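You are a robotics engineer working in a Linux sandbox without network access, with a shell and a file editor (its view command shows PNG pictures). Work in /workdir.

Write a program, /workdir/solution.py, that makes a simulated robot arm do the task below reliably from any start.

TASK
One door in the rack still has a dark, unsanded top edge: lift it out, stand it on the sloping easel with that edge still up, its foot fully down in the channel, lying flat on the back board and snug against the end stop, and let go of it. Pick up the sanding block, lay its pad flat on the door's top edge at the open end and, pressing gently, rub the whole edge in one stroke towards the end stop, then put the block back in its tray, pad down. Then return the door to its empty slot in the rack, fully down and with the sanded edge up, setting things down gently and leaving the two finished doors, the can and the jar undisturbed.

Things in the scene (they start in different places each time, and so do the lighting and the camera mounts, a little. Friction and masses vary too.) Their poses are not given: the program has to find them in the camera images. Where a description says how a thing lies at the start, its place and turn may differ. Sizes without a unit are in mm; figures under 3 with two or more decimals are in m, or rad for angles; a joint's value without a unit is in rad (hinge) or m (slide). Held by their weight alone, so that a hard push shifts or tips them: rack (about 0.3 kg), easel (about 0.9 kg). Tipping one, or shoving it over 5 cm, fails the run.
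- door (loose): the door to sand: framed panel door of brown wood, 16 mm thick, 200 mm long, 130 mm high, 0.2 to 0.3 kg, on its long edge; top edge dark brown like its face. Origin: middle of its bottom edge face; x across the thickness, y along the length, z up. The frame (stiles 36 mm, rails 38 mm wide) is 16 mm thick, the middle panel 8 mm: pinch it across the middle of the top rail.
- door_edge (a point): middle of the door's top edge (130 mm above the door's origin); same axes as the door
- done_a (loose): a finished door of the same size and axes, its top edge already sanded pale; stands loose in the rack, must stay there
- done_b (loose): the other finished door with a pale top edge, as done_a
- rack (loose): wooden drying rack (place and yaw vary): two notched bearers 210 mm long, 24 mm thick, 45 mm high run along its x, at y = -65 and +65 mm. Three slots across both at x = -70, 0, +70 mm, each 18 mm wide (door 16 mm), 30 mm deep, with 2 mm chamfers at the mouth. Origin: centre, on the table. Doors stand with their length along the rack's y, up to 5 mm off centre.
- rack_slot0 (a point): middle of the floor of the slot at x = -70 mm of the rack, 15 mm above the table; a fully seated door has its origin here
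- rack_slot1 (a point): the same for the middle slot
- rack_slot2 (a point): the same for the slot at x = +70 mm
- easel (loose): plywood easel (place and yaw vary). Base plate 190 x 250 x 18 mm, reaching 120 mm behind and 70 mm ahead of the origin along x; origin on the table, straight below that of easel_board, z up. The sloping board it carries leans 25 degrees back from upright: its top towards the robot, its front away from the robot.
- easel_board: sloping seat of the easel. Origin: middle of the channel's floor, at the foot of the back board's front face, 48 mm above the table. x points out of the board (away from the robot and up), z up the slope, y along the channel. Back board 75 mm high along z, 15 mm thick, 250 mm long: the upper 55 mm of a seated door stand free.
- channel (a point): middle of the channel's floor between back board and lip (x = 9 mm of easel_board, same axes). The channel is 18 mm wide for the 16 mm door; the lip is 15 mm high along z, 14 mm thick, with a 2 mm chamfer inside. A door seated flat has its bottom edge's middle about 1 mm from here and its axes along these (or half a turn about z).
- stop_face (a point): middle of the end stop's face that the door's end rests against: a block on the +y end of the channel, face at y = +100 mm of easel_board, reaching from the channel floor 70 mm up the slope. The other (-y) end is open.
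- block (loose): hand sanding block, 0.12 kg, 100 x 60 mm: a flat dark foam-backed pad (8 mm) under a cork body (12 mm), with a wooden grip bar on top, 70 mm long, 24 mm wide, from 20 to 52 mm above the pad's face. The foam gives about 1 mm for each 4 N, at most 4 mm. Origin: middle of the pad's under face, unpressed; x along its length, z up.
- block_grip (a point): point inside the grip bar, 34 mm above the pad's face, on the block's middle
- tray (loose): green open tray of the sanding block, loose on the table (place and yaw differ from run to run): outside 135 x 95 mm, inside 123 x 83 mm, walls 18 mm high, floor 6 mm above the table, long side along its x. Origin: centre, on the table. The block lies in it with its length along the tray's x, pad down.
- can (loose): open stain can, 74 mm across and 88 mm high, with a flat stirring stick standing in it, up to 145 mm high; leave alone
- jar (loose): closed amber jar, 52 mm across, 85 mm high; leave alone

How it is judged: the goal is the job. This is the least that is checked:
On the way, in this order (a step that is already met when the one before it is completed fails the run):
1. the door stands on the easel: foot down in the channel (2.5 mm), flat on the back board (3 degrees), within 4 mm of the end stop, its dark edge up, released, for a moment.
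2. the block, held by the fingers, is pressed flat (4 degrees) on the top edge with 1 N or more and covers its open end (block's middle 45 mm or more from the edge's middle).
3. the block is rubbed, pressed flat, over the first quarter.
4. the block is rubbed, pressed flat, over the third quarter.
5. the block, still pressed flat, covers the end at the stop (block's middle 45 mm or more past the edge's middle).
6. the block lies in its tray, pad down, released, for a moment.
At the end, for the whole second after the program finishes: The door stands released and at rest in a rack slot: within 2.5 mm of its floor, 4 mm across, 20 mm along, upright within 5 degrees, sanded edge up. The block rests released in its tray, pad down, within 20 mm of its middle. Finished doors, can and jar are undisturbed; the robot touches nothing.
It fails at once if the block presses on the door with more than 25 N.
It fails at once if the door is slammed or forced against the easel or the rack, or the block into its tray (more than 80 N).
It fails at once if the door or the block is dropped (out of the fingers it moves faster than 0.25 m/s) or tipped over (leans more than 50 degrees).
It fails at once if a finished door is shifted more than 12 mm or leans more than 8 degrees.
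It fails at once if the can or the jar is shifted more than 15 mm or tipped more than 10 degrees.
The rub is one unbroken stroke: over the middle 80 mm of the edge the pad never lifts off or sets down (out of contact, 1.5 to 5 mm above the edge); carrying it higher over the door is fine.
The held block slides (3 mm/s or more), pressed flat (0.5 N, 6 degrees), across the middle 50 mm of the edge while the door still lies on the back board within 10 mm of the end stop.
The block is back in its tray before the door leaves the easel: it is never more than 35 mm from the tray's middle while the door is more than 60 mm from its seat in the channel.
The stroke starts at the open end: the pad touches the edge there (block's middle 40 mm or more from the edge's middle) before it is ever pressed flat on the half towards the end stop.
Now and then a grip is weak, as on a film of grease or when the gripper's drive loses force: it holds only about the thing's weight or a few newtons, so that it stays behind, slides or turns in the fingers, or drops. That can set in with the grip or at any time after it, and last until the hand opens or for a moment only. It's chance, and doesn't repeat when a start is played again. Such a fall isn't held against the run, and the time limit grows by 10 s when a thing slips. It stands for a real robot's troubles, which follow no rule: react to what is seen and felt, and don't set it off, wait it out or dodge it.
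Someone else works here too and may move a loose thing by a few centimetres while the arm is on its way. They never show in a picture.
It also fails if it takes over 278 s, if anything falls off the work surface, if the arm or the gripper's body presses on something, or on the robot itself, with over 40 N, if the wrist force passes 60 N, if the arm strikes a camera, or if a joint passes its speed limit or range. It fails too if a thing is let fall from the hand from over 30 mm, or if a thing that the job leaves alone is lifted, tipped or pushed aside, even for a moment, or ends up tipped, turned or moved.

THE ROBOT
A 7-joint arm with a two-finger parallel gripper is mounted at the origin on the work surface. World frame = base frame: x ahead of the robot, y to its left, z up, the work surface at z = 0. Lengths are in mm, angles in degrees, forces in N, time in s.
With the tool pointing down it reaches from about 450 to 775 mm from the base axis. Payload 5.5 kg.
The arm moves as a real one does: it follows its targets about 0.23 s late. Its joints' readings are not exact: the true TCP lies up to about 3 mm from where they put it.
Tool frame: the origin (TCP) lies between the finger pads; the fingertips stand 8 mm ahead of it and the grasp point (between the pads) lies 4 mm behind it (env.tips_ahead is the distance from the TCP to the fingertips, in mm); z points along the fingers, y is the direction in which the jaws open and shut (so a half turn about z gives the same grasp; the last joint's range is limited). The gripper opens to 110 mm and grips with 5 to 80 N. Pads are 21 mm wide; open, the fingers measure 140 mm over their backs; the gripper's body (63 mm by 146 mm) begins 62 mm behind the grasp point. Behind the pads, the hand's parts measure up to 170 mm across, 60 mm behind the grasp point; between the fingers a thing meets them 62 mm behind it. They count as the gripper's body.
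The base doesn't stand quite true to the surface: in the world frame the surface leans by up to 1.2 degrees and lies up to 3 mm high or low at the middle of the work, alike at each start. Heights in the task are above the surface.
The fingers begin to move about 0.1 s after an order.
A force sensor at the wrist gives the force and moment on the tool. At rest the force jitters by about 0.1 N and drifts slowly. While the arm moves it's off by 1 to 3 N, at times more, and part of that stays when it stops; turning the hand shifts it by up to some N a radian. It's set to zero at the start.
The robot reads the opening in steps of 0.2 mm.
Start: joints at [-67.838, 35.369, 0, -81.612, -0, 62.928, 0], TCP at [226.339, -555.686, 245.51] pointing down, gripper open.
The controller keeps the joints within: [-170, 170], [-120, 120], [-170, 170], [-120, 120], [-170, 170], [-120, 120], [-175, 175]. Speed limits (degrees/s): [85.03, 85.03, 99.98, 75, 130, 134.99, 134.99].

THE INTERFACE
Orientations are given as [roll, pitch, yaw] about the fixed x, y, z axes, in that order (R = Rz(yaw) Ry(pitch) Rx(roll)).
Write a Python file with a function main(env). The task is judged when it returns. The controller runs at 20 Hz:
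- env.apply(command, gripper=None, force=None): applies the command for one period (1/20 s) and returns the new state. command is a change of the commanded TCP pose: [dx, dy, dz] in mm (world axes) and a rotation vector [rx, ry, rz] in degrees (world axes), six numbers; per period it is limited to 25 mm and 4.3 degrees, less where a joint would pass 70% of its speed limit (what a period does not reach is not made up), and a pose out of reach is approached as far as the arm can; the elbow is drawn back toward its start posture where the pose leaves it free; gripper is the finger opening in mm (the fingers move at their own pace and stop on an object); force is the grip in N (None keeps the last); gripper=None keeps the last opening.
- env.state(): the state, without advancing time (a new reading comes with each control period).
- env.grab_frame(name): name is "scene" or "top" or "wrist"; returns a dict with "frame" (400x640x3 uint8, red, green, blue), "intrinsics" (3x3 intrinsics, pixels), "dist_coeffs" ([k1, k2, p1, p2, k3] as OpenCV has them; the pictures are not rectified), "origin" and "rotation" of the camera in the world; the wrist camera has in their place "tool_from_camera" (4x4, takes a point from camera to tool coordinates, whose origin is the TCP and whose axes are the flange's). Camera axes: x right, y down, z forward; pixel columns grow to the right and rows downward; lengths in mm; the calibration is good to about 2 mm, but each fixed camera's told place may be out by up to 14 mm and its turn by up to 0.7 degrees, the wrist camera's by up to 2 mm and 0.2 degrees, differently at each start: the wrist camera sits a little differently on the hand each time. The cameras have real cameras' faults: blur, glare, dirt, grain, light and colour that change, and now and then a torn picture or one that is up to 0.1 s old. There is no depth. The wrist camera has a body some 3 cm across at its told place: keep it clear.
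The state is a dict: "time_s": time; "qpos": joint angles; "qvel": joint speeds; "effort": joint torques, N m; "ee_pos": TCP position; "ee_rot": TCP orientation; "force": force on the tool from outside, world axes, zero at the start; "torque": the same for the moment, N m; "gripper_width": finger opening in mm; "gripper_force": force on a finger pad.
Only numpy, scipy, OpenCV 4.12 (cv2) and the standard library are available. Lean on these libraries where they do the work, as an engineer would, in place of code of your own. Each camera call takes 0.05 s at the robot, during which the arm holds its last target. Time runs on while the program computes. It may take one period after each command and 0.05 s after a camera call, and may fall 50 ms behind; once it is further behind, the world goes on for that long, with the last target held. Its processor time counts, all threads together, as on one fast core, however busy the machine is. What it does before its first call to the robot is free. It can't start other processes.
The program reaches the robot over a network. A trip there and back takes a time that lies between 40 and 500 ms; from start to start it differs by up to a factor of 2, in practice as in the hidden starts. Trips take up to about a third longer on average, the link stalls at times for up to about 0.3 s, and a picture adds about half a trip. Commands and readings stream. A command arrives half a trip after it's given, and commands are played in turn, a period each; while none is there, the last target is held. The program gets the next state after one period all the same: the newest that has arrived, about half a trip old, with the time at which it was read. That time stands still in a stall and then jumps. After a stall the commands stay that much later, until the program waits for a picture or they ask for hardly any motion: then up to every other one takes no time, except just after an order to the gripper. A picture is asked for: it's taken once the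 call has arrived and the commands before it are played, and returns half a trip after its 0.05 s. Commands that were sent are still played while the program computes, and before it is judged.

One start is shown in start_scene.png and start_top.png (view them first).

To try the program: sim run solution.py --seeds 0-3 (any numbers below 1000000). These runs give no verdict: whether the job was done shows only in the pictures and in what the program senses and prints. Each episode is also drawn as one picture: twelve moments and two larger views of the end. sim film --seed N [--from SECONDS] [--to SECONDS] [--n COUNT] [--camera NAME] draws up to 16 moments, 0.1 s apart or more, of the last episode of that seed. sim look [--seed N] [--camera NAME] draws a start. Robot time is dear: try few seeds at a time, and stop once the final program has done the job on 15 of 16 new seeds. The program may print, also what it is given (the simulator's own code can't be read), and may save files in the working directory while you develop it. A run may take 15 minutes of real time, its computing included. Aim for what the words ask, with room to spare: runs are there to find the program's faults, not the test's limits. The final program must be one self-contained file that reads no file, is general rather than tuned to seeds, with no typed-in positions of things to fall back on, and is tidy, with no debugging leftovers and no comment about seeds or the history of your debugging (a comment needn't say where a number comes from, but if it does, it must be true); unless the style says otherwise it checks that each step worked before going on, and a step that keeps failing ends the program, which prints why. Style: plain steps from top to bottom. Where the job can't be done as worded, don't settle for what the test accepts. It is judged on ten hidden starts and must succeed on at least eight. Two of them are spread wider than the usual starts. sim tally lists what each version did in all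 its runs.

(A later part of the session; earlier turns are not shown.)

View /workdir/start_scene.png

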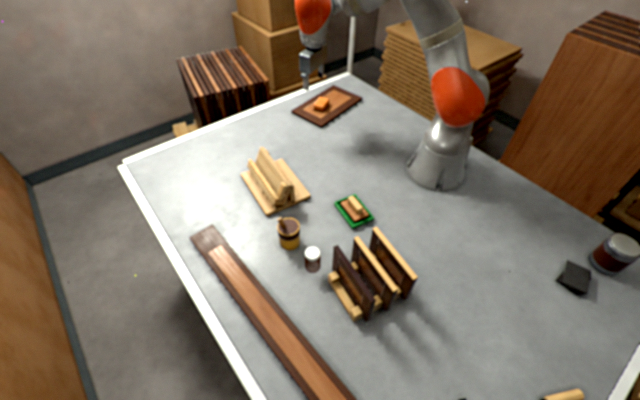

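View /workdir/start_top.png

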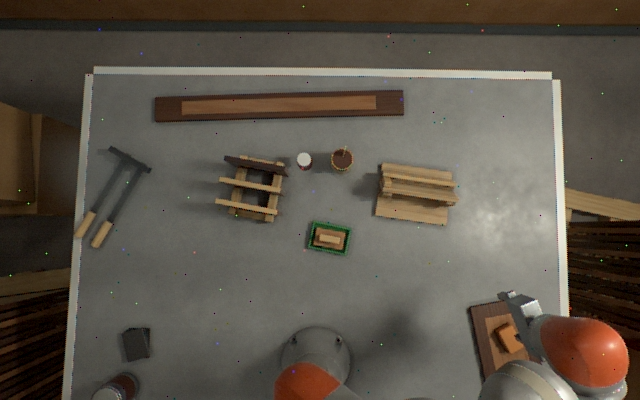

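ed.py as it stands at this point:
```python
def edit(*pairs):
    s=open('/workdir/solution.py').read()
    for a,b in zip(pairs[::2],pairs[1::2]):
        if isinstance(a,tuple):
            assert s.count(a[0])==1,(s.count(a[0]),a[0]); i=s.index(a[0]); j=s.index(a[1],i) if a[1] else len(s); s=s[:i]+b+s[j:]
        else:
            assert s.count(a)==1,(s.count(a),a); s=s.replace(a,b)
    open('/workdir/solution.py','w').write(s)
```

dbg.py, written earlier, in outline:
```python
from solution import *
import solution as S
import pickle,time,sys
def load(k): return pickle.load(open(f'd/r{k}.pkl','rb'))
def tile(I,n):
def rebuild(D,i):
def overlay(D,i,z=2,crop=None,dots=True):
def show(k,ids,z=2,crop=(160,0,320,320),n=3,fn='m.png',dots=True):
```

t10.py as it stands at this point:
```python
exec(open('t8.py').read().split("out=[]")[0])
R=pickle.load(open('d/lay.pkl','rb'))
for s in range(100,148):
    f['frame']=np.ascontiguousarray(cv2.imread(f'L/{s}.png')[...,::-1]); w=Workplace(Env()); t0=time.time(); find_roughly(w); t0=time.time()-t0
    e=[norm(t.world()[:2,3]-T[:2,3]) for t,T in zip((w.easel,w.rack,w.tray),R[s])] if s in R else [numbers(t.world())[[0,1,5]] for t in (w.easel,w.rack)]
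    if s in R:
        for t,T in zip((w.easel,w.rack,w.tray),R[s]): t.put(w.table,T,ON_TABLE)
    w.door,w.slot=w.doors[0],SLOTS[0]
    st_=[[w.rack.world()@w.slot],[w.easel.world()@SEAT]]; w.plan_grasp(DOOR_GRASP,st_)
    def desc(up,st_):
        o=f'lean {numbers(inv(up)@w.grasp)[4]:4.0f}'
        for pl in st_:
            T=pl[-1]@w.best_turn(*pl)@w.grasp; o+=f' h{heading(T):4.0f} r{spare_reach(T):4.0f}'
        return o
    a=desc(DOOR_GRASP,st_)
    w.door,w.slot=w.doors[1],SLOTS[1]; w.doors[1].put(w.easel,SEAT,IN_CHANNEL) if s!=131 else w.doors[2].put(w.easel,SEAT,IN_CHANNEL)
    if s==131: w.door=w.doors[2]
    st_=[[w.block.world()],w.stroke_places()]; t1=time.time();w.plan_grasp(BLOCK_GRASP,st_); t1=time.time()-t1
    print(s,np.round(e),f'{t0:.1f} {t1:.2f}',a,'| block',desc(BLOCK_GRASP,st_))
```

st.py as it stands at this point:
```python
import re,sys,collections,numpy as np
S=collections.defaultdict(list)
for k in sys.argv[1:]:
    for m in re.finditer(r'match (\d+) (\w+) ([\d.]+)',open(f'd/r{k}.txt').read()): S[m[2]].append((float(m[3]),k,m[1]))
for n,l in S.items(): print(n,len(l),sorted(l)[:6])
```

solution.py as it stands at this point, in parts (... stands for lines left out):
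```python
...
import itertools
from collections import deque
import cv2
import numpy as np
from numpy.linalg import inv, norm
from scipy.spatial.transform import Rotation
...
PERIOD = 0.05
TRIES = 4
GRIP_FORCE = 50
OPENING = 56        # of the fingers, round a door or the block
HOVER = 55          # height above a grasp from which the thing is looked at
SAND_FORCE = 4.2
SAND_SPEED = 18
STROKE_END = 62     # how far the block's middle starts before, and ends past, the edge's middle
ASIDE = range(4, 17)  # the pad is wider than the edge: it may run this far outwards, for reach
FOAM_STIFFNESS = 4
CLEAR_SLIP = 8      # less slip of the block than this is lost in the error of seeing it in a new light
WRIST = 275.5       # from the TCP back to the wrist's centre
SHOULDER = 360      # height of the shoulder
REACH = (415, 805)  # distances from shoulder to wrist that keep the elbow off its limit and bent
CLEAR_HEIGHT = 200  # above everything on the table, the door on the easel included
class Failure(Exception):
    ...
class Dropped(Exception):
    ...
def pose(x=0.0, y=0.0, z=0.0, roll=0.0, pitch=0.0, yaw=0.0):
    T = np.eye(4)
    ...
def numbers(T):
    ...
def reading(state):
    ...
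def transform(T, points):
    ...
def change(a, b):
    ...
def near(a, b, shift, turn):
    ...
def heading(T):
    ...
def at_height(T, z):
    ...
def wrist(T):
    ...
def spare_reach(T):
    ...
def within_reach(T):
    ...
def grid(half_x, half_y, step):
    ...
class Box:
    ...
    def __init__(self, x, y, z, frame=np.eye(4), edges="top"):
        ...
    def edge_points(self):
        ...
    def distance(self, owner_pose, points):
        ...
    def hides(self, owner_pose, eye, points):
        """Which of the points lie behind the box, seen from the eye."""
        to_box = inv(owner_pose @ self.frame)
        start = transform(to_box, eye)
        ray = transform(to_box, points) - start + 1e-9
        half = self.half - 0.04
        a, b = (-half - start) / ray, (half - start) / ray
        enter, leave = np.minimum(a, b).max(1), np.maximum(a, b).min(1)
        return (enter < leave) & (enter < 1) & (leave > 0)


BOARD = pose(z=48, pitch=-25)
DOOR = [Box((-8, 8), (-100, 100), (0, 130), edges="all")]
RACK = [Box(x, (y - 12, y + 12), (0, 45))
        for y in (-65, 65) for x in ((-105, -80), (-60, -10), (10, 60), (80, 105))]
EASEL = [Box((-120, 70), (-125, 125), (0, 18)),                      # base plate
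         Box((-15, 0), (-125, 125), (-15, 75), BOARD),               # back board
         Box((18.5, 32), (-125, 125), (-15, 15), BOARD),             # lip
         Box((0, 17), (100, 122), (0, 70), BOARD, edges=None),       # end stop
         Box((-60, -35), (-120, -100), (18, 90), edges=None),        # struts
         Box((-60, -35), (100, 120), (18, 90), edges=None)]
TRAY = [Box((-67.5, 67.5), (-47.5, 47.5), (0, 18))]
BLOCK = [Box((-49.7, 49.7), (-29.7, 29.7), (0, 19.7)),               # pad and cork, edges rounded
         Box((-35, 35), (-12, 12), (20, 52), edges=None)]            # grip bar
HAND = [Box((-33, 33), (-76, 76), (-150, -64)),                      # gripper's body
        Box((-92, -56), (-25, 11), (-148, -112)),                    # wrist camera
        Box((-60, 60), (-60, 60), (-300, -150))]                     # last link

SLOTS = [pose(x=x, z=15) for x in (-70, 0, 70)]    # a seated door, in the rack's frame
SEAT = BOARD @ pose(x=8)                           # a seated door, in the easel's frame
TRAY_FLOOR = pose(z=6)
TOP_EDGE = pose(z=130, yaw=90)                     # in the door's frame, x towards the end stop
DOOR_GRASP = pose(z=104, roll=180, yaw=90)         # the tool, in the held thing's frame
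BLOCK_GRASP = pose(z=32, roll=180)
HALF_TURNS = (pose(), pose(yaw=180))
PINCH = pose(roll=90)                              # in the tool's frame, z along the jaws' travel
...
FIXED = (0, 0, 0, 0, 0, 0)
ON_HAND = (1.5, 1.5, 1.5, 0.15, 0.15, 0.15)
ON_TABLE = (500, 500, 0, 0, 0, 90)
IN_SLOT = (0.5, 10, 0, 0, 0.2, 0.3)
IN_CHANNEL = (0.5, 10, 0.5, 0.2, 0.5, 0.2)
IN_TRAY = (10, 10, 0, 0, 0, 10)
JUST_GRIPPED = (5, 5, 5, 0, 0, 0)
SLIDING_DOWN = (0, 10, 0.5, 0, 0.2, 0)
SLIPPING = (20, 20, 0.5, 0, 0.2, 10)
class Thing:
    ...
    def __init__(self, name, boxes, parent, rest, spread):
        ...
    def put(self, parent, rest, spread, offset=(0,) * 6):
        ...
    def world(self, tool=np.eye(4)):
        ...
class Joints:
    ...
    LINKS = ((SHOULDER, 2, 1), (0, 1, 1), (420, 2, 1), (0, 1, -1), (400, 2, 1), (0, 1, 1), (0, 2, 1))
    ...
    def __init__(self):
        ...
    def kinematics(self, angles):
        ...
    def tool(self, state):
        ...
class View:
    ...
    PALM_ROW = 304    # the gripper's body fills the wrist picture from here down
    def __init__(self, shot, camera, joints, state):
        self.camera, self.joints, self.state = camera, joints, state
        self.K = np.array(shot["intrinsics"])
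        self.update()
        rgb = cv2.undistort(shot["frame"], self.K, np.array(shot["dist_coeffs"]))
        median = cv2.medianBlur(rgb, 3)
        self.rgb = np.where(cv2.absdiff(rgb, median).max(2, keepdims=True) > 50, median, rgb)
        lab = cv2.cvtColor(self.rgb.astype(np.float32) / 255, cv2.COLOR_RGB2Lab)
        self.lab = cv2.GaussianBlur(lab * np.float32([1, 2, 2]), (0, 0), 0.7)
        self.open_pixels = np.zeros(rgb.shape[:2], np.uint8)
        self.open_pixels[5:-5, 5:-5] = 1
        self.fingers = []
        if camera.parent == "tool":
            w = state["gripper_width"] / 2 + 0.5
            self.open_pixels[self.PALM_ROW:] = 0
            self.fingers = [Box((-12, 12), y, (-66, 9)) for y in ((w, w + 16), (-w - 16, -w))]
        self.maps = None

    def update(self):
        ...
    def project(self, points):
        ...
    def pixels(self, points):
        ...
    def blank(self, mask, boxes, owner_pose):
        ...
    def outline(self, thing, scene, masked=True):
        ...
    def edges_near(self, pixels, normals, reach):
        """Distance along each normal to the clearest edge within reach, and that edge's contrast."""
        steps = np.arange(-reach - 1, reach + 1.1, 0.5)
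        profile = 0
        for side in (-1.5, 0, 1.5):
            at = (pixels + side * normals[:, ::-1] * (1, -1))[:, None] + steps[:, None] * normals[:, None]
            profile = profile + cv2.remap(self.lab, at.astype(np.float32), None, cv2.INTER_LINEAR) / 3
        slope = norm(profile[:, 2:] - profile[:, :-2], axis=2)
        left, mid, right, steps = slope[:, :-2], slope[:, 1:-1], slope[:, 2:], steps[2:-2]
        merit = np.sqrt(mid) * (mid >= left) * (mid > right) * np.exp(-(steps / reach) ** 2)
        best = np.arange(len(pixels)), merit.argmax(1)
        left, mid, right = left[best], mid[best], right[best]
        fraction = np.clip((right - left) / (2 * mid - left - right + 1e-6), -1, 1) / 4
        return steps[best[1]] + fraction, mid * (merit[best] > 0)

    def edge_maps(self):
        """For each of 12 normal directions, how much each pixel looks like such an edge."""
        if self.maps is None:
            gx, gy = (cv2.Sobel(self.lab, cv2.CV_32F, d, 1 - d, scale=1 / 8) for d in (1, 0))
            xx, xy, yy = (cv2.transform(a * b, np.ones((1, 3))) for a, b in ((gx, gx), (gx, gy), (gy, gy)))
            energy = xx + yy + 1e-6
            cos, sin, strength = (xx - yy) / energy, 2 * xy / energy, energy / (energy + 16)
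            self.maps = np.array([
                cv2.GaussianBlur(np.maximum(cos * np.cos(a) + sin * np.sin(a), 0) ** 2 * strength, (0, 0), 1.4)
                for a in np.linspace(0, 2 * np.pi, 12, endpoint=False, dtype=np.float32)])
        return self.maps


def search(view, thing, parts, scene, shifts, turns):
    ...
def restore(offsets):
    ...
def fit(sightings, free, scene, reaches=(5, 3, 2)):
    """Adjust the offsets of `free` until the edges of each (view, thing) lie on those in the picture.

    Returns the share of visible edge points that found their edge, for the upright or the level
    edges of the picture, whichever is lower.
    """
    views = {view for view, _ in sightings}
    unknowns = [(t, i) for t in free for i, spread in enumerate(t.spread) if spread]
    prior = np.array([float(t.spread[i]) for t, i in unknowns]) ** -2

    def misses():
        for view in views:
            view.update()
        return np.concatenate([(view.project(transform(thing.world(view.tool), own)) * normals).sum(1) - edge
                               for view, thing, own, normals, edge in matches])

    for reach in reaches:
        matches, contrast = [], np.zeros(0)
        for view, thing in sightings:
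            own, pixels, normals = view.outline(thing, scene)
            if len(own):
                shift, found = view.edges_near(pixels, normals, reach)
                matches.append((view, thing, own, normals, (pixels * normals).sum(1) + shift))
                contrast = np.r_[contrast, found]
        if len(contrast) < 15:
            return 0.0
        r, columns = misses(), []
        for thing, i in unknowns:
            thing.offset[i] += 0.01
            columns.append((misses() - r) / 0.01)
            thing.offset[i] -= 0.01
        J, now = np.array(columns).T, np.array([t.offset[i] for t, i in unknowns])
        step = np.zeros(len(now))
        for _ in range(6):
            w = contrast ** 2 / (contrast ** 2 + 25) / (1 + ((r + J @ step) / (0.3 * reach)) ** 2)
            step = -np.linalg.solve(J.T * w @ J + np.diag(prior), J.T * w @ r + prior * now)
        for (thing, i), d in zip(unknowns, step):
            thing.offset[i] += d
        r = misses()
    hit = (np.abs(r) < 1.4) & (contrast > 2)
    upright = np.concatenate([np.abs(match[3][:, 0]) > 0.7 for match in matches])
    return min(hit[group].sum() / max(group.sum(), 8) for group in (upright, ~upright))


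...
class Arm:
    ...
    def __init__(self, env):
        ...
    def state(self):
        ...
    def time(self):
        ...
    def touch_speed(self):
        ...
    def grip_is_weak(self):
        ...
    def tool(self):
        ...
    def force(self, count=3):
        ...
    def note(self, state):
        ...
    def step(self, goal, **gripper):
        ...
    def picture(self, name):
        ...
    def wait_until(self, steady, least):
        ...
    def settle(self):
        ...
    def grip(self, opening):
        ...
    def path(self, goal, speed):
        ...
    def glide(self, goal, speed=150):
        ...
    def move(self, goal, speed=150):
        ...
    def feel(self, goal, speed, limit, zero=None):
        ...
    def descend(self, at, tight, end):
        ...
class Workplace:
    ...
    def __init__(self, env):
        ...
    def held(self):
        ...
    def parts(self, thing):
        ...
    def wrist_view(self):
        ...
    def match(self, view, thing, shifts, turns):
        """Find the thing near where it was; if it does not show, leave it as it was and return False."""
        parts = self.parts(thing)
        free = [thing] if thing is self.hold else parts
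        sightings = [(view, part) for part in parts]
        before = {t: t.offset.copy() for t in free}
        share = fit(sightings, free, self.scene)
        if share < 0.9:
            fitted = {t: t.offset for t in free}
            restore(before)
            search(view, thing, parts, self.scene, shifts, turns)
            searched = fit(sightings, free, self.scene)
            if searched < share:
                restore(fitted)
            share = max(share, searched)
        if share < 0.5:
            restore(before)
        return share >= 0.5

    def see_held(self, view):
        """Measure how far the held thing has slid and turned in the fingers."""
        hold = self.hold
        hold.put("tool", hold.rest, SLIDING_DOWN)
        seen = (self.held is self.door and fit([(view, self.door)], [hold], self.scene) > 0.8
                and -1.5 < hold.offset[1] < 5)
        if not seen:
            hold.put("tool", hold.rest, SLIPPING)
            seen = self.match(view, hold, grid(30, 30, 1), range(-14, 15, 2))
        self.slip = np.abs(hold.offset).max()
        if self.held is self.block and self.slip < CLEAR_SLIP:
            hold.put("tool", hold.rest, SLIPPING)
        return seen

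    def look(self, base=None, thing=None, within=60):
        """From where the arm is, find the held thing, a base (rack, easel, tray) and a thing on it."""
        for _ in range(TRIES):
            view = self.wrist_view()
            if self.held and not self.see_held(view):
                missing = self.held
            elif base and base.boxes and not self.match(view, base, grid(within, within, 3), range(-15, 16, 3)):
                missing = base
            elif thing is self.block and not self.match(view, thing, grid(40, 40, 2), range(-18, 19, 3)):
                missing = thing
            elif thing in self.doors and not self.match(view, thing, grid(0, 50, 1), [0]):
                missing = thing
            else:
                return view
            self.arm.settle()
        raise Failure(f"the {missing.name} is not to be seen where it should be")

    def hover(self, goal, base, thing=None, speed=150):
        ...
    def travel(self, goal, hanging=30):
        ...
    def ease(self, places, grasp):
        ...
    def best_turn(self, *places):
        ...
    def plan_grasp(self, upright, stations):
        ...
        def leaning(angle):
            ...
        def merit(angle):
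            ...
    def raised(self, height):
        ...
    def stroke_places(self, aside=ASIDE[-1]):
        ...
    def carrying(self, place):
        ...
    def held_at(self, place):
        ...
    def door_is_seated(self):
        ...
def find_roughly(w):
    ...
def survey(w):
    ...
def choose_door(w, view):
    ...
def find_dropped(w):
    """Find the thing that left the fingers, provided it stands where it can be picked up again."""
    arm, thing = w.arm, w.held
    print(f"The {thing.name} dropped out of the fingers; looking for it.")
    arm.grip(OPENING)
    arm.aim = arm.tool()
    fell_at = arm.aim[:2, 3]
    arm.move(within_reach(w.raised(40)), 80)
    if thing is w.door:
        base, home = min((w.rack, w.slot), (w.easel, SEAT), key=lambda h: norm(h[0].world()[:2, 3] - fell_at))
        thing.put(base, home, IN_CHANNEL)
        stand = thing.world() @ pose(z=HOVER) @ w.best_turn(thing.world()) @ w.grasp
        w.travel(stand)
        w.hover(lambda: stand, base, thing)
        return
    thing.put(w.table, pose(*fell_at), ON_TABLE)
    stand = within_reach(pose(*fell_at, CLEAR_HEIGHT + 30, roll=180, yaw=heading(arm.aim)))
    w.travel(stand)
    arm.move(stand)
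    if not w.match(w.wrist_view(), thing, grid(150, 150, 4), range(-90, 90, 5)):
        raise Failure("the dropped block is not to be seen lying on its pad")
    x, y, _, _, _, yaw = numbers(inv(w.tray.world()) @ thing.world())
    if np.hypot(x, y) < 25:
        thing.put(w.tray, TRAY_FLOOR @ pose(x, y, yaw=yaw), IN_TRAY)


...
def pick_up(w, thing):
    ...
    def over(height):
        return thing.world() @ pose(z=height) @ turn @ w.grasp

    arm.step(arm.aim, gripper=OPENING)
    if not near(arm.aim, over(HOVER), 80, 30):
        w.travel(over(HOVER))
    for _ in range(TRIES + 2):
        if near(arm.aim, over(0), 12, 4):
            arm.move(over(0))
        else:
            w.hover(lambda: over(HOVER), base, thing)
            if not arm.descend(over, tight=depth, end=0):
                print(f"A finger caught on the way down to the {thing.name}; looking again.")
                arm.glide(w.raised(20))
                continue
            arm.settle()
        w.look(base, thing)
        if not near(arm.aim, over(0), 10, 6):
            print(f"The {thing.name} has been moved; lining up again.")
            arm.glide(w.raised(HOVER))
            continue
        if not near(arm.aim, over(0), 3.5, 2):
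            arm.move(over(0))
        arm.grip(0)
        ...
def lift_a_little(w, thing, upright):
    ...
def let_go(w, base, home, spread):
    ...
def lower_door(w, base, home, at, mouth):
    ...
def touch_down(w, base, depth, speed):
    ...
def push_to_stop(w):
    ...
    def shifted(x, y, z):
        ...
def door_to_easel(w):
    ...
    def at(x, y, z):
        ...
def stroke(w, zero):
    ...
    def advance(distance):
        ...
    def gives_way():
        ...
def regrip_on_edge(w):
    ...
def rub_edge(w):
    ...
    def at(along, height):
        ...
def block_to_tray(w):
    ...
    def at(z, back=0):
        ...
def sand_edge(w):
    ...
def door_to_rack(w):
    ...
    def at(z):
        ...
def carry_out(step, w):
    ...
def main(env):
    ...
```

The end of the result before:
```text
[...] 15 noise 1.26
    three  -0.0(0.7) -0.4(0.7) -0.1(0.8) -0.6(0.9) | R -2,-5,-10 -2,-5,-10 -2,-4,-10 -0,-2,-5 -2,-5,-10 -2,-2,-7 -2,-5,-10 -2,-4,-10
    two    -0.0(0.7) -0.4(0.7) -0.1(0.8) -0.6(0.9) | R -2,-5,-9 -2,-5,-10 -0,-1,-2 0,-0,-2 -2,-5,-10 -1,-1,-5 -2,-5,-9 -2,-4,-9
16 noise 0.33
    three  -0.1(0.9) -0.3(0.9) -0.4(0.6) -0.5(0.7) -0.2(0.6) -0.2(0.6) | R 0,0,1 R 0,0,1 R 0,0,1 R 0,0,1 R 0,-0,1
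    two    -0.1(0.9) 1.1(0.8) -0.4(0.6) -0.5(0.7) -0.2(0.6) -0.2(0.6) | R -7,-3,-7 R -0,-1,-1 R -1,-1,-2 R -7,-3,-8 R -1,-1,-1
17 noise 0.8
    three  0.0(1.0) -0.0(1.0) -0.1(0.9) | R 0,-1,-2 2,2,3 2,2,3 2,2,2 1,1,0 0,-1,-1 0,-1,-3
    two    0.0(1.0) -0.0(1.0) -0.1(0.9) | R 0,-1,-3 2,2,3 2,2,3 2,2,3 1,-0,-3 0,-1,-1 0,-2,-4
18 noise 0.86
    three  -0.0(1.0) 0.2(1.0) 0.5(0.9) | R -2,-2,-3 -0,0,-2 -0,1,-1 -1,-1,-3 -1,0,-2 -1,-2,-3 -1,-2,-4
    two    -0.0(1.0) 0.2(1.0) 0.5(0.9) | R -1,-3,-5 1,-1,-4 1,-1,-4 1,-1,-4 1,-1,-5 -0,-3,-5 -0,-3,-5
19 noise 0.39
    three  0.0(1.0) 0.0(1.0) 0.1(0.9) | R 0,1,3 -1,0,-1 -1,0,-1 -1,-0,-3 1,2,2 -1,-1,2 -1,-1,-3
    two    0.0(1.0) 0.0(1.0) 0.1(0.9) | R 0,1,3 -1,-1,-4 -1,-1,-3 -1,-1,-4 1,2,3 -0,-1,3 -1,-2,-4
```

```bash
cd /workdir; python3 - <<'E'
from ed import edit
edit(
('        if share < 0.9:','        if share < 0.5:'),'''        if share < 0.95:
            fitted = {t: t.offset for t in free}
            restore(before)
            search(view, thing, parts, self.scene, shifts, turns)
            searched = fit(sightings, free, self.scene)
            if searched > share + 0.05:
                share = searched
            else:
                restore(fitted)
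''',
'''        self.slip = np.abs(hold.offset).max()
''','''        # Lengthwise the block reads coarsely: the cork's end and the pad's end look alike.
        self.slip = np.abs(hold.offset * (0.6 if self.held is self.block else 1, 1, 0, 0, 0, 1)).max()
''',
'not self.match(view, thing, grid(40, 40, 2), range(-18, 19, 3))','not self.match(view, thing, grid(10, 10, 2) - thing.offset[:2],\n                                                        range(-18, 19, 3))',
'''            arm.settle()
        w.look(base, thing)''','''            arm.settle()
        w.look(base, thing if thing is w.door else None)''',
'''    if np.hypot(x, y) < 25:
        thing.put(w.tray, TRAY_FLOOR @ pose(x, y, yaw=yaw), IN_TRAY)''','''    if np.hypot(x, y) < 16:
        thing.put(w.tray, TRAY_FLOOR, IN_TRAY, (x, y, 0, 0, 0, (yaw + 90) % 180 - 90))
    else:
        thing.put(w.table, thing.rest @ pose(*thing.offset), ON_TABLE)''',
)
E
cat > t12.py <<'E'
from dbg import *
import re,collections
G=float(sys.argv[1]); rng=np.random.default_rng(0)
def med(v):
    gx,gy=(cv2.Sobel(v.lab,cv2.CV_32F,d,1-d,scale=1/8) for d in (1,0)); return np.median(np.sqrt((gx*gx+gy*gy).sum(2))[:300])
sh=[]; f0=S.fit
def ff(*a,**k): sh.append(f0(*a,**k)); return sh[-1]
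S.fit=ff
for k in map(int,sys.argv[2:]):
  D=load(k); txt=open(f'd/r{k}.txt').read(); bad=[];n=0;tr=[];fa=[]
  for m in list(re.finditer(r'match (\d+) (easel|rack|tray)',txt))[5:]:
    i=int(m[1]); v,sc=rebuild(D,i)
    if G: v.lab*=np.clip(G/med(v),.4,2)
    w=Workplace(type('E',(),{'state':lambda s:D['shots'][0][2]})())
    held=v.state['gripper_width']<28
    for t,s in zip(w.scene[:3],sc): t.put(w.table,s.world(),ON_TABLE)
    for t,s in zip(w.scene[3:],sc[3:]):
        T=s.world(); g=transform(T,np.array([0,0,32 if t is w.block else 104.]))
        if held and norm(g-v.tool[:3,3])<15: t.put(w.hold,inv(v.tool@PINCH)@T,FIXED)
        else:
            b=w.tray if t is w.block else min((w.easel,w.rack),key=lambda b:norm(b.world()[:2,3]-T[:2,3])); t.put(b,inv(b.world())@T,t.spread)
    b=getattr(w,m[2]); T=b.world()
    for j in range(4):
        a=[0,90,270,rng.uniform(0,360)][j]; r=rng.uniform(12,35)*(j>0); 
        for p in w.parts(b): p.offset[:]=0
        b.offset[:2]=r*np.cos(np.radians(a)),r*np.sin(np.radians(a)); sh.clear()
        ok=w.match(v,b,grid(60,60,3),range(-15,16,3)); e=norm(change(b.world(),T)[:3]); n+=1
        (fa if j else tr).append(sh[0])
        if not ok or e>1.5: bad.append((i,m[2],j,bool(ok),round(float(e),1),np.round(sh,2).tolist()))
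  print(k,n,'true min %.2f false max %.2f'%(min(tr),max(fa)),len(bad),bad[:5],flush=True)
E
for g in 0 0.7; do python3 t12.py $g 8 16 18 > a$g.txt & python3 t12.py $g 15 19 14 17 > b$g.txt & done; wait; cat a0.txt b0.txt; echo; cat a0.7.txt b0.7.txt
```

```text
8 76 true min 0.90 false max 0.93 2 [(13, 'easel', 1, True, 35.0, [0.87, 0.9]), (27, 'easel', 1, True, 25.3, [0.93, 0.98])]
16 80 true min 0.70 false max 0.49 0 []
18 84 true min 0.67 false max 0.83 23 [(17, 'tray', 0, True, 3.3, [0.68, 1.0]), (17, 'tray', 1, True, 3.3, [0.42, 1.0]), (17, 'tray', 2, True, 3.3, [0.43, 1.0]), (17, 'tray', 3, True, 3.3, [0.49, 1.0]), (18, 'tray', 0, True, 3.8, [0.67, 1.0])]
15 88 true min 0.91 false max 0.89 0 []
19 84 true min 0.90 false max 0.57 1 [(17, 'tray', 2, True, 6.0, [0.04, 0.96])]
14 92 true min 0.87 false max 0.52 0 []
17 84 true min 0.84 false max 0.79 0 []

8 76 true min 0.78 false max 0.60 1 [(24, 'tray', 3, True, 6.6, [0.03, 1.0])]
16 80 true min 0.71 false max 0.53 1 [(31, 'tray', 3, True, 5.5, [0.34, 0.97])]
18 84 true min 0.67 false max 0.92 23 [(17, 'tray', 0, True, 3.3, [0.71, 1.0]), (17, 'tray', 1, True, 3.3, [0.42, 1.0]), (17, 'tray', 2, True, 3.3, [0.41, 1.0]), (17, 'tray', 3, True, 3.3, [0.47, 1.0]), (18, 'tray', 0, True, 3.8, [0.67, 1.0])]
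15 88 true min 0.91 false max 0.53 0 []
19 84 true min 0.91 false max 0.75 2 [(17, 'tray', 2, True, 6.0, [0.11, 0.97]), (17, 'tray', 3, True, 6.0, [0.48, 0.97])]
14 92 true min 0.83 false max 0.51 0 []
17 84 true min 0.85 false max 0.79 0 []
```

```bash
cd /workdir; python3 - <<'E'
from ed import edit
edit(
'''        self.lab = cv2.GaussianBlur(lab * np.float32([1, 2, 2]), (0, 0), 0.7)
''','''        self.lab = cv2.GaussianBlur(lab * np.float32([1, 2, 2]), (0, 0), 0.7)
        self.gx, self.gy = (cv2.Sobel(self.lab, cv2.CV_32F, d, 1 - d, scale=1 / 8) for d in (1, 0))
        grain = np.median(np.hypot(norm(self.gx[::3, ::3], axis=2), norm(self.gy[::3, ::3], axis=2)))
        self.faint = np.float32(np.clip(3 * grain, 1, 5))    # the least contrast that counts as an edge
''',
'''that edge's contrast."""''','''its contrast over `faint`."""''',
'mid * (merit[best] > 0)','mid / self.faint * (merit[best] > 0)',
'''            gx, gy = (cv2.Sobel(self.lab, cv2.CV_32F, d, 1 - d, scale=1 / 8) for d in (1, 0))
''','''            gx, gy = self.gx / self.faint, self.gy / self.faint
''',
'energy / (energy + 16)','energy / (energy + 4)',
'(contrast ** 2 + 25)','(contrast ** 2 + 6)',
'(contrast > 2)','(contrast > 1)',
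'''near(arm.aim, over(0), 10, 6):''','''near(arm.aim, over(0), 4 if thing is w.door else 10, 4):''',
'''        if not near(arm.aim, over(0), 3.5, 2):
            arm.move(over(0))
''','',
'(-47.5, 47.5), (0, 18))]','(-47.5, 47.5), (0, 18), edges="all")]',
)
E
python3 t12.py 0 8 16 > a0.txt & python3 t12.py 0 18 19 > a1.txt & python3 t12.py 0 15 14 >b0.txt & python3 t12.py 0 17 10 > b1.txt; wait; cat a0.txt a1.txt b0.txt b1.txt; python3 t10.py | cut -c1-30 | awk 'NR>1{printf "%s; ",$0}'; python3 -c "
from dbg import *
show(18,[17,18,19,27,28,29],z=3,crop=(220,80,200,220))"
```

View /workdir/m.png

```text
8 76 true min 0.77 false max 0.60 1 [(24, 'tray', 3, True, 7.5, [0.03, 0.65])]
16 80 true min 0.72 false max 0.51 0 []
18 84 true min 0.47 false max 0.66 26 [(17, 'tray', 0, True, 3.6, [0.61, 1.0]), (17, 'tray', 1, True, 3.6, [0.27, 1.0]), (17, 'tray', 2, True, 3.6, [0.27, 1.0]), (17, 'tray', 3, True, 3.6, [0.4, 1.0]), (18, 'tray', 0, True, 4.1, [0.47, 1.0])]
19 84 true min 0.84 false max 0.63 0 []
15 88 true min 0.91 false max 0.50 0 []
14 92 true min 0.82 false max 0.57 0 []
17 84 true min 0.85 false max 0.56 0 []
10 84 true min 0.89 false max 0.73 0 []
100 [4. 2. 1.] 1.1 0.09 lean  ; 101 [ 2.  2. 10.] 0.7 0.08 lea; 102 [4. 2. 2.] 0.3 0.04 lean  ; 103 [4. 2. 2.] 0.3 0.04 lean  ; 104 [5. 1. 2.] 0.3 0.04 lean  ; 105 [1. 2. 2.] 0.3 0.04 lean  ; 106 [3. 3. 1.] 0.3 0.04 lean  ; 107 [3. 4. 3.] 0.3 0.04 lean  ; 108 [4. 1. 1.] 0.3 0.04 lean  ; 109 [2. 1. 1.] 0.3 0.04 lean  ; 110 [3. 3. 1.] 0.3 0.04 lean  ; 111 [5. 3. 1.] 0.4 0.04 lean  ; 112 [3. 5. 3.] 0.3 0.04 lean  ; 113 [1. 5. 3.] 0.3 0.04 lean  ; 114 [4. 1. 3.] 0.3 0.04 lean  ; 115 [3. 5. 2.] 0.3 0.04 lean  ; 116 [6. 4. 3.] 0.3 0.04 lean  ; 117 [1. 2. 2.] 0.3 0.04 lean  ; 118 [2. 2. 2.] 0.5 0.08 lean  ; 119 [2. 3. 4.] 0.4 0.04 lean  ; 120 [2. 2. 1.] 0.3 0.04 lean  ; 121 [3. 3. 1.] 0.3 0.06 lean  ; 122 [4. 1. 2.] 0.4 0.04 lean  ; 123 [[ 488. -232.   -6.];  [ 616.  184.   -6.]] 0.3 0.05; 124 [3. 2. 4.] 0.3 0.04 lean  ;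 125 [4. 2. 2.] 0.3 0.04 lean  ; 126 [5. 2. 5.] 0.4 0.04 lean  ; 127 [5. 3. 2.] 0.4 0.04 lean  ; 128 [5. 3. 3.] 0.3 0.04 lean  ; 129 [4. 4. 4.] 0.3 0.04 lean  ; 130 [2. 1. 3.] 1.0 0.04 lean  ; 131 [4. 7. 5.] 0.4 0.06 lean  ; 132 [5. 6. 1.] 0.4 0.06 lean  ; 133 [4. 3. 1.] 0.5 0.11 lean  ; 134 [1. 3. 2.] 0.7 0.09 lean  ; 135 [3. 5. 3.] 0.7 0.10 lean  ; 136 [2. 2. 2.] 0.8 0.11 lean  ; 137 [2. 2. 1.] 0.7 0.10 lean  ; 138 [5. 5. 1.] 0.7 0.09 lean  ; 139 [5. 2. 2.] 0.8 0.08 lean  ; 140 [2. 6. 2.] 0.7 0.11 lean  ; 141 [4. 4. 3.] 1.0 0.05 lean  ; 142 [5. 3. 2.] 0.4 0.05 lean  ; 143 [2. 5. 3.] 0.4 0.06 lean  ; 144 [4. 5. 1.] 0.6 0.05 lean  ; 145 [7. 2. 1.] 0.4 0.06 lean  ; 146 [5. 3. 8.] 0.5 0.05 lean  ; 147 [4. 5. 1.] 0.4 0.05 lean  ;
```

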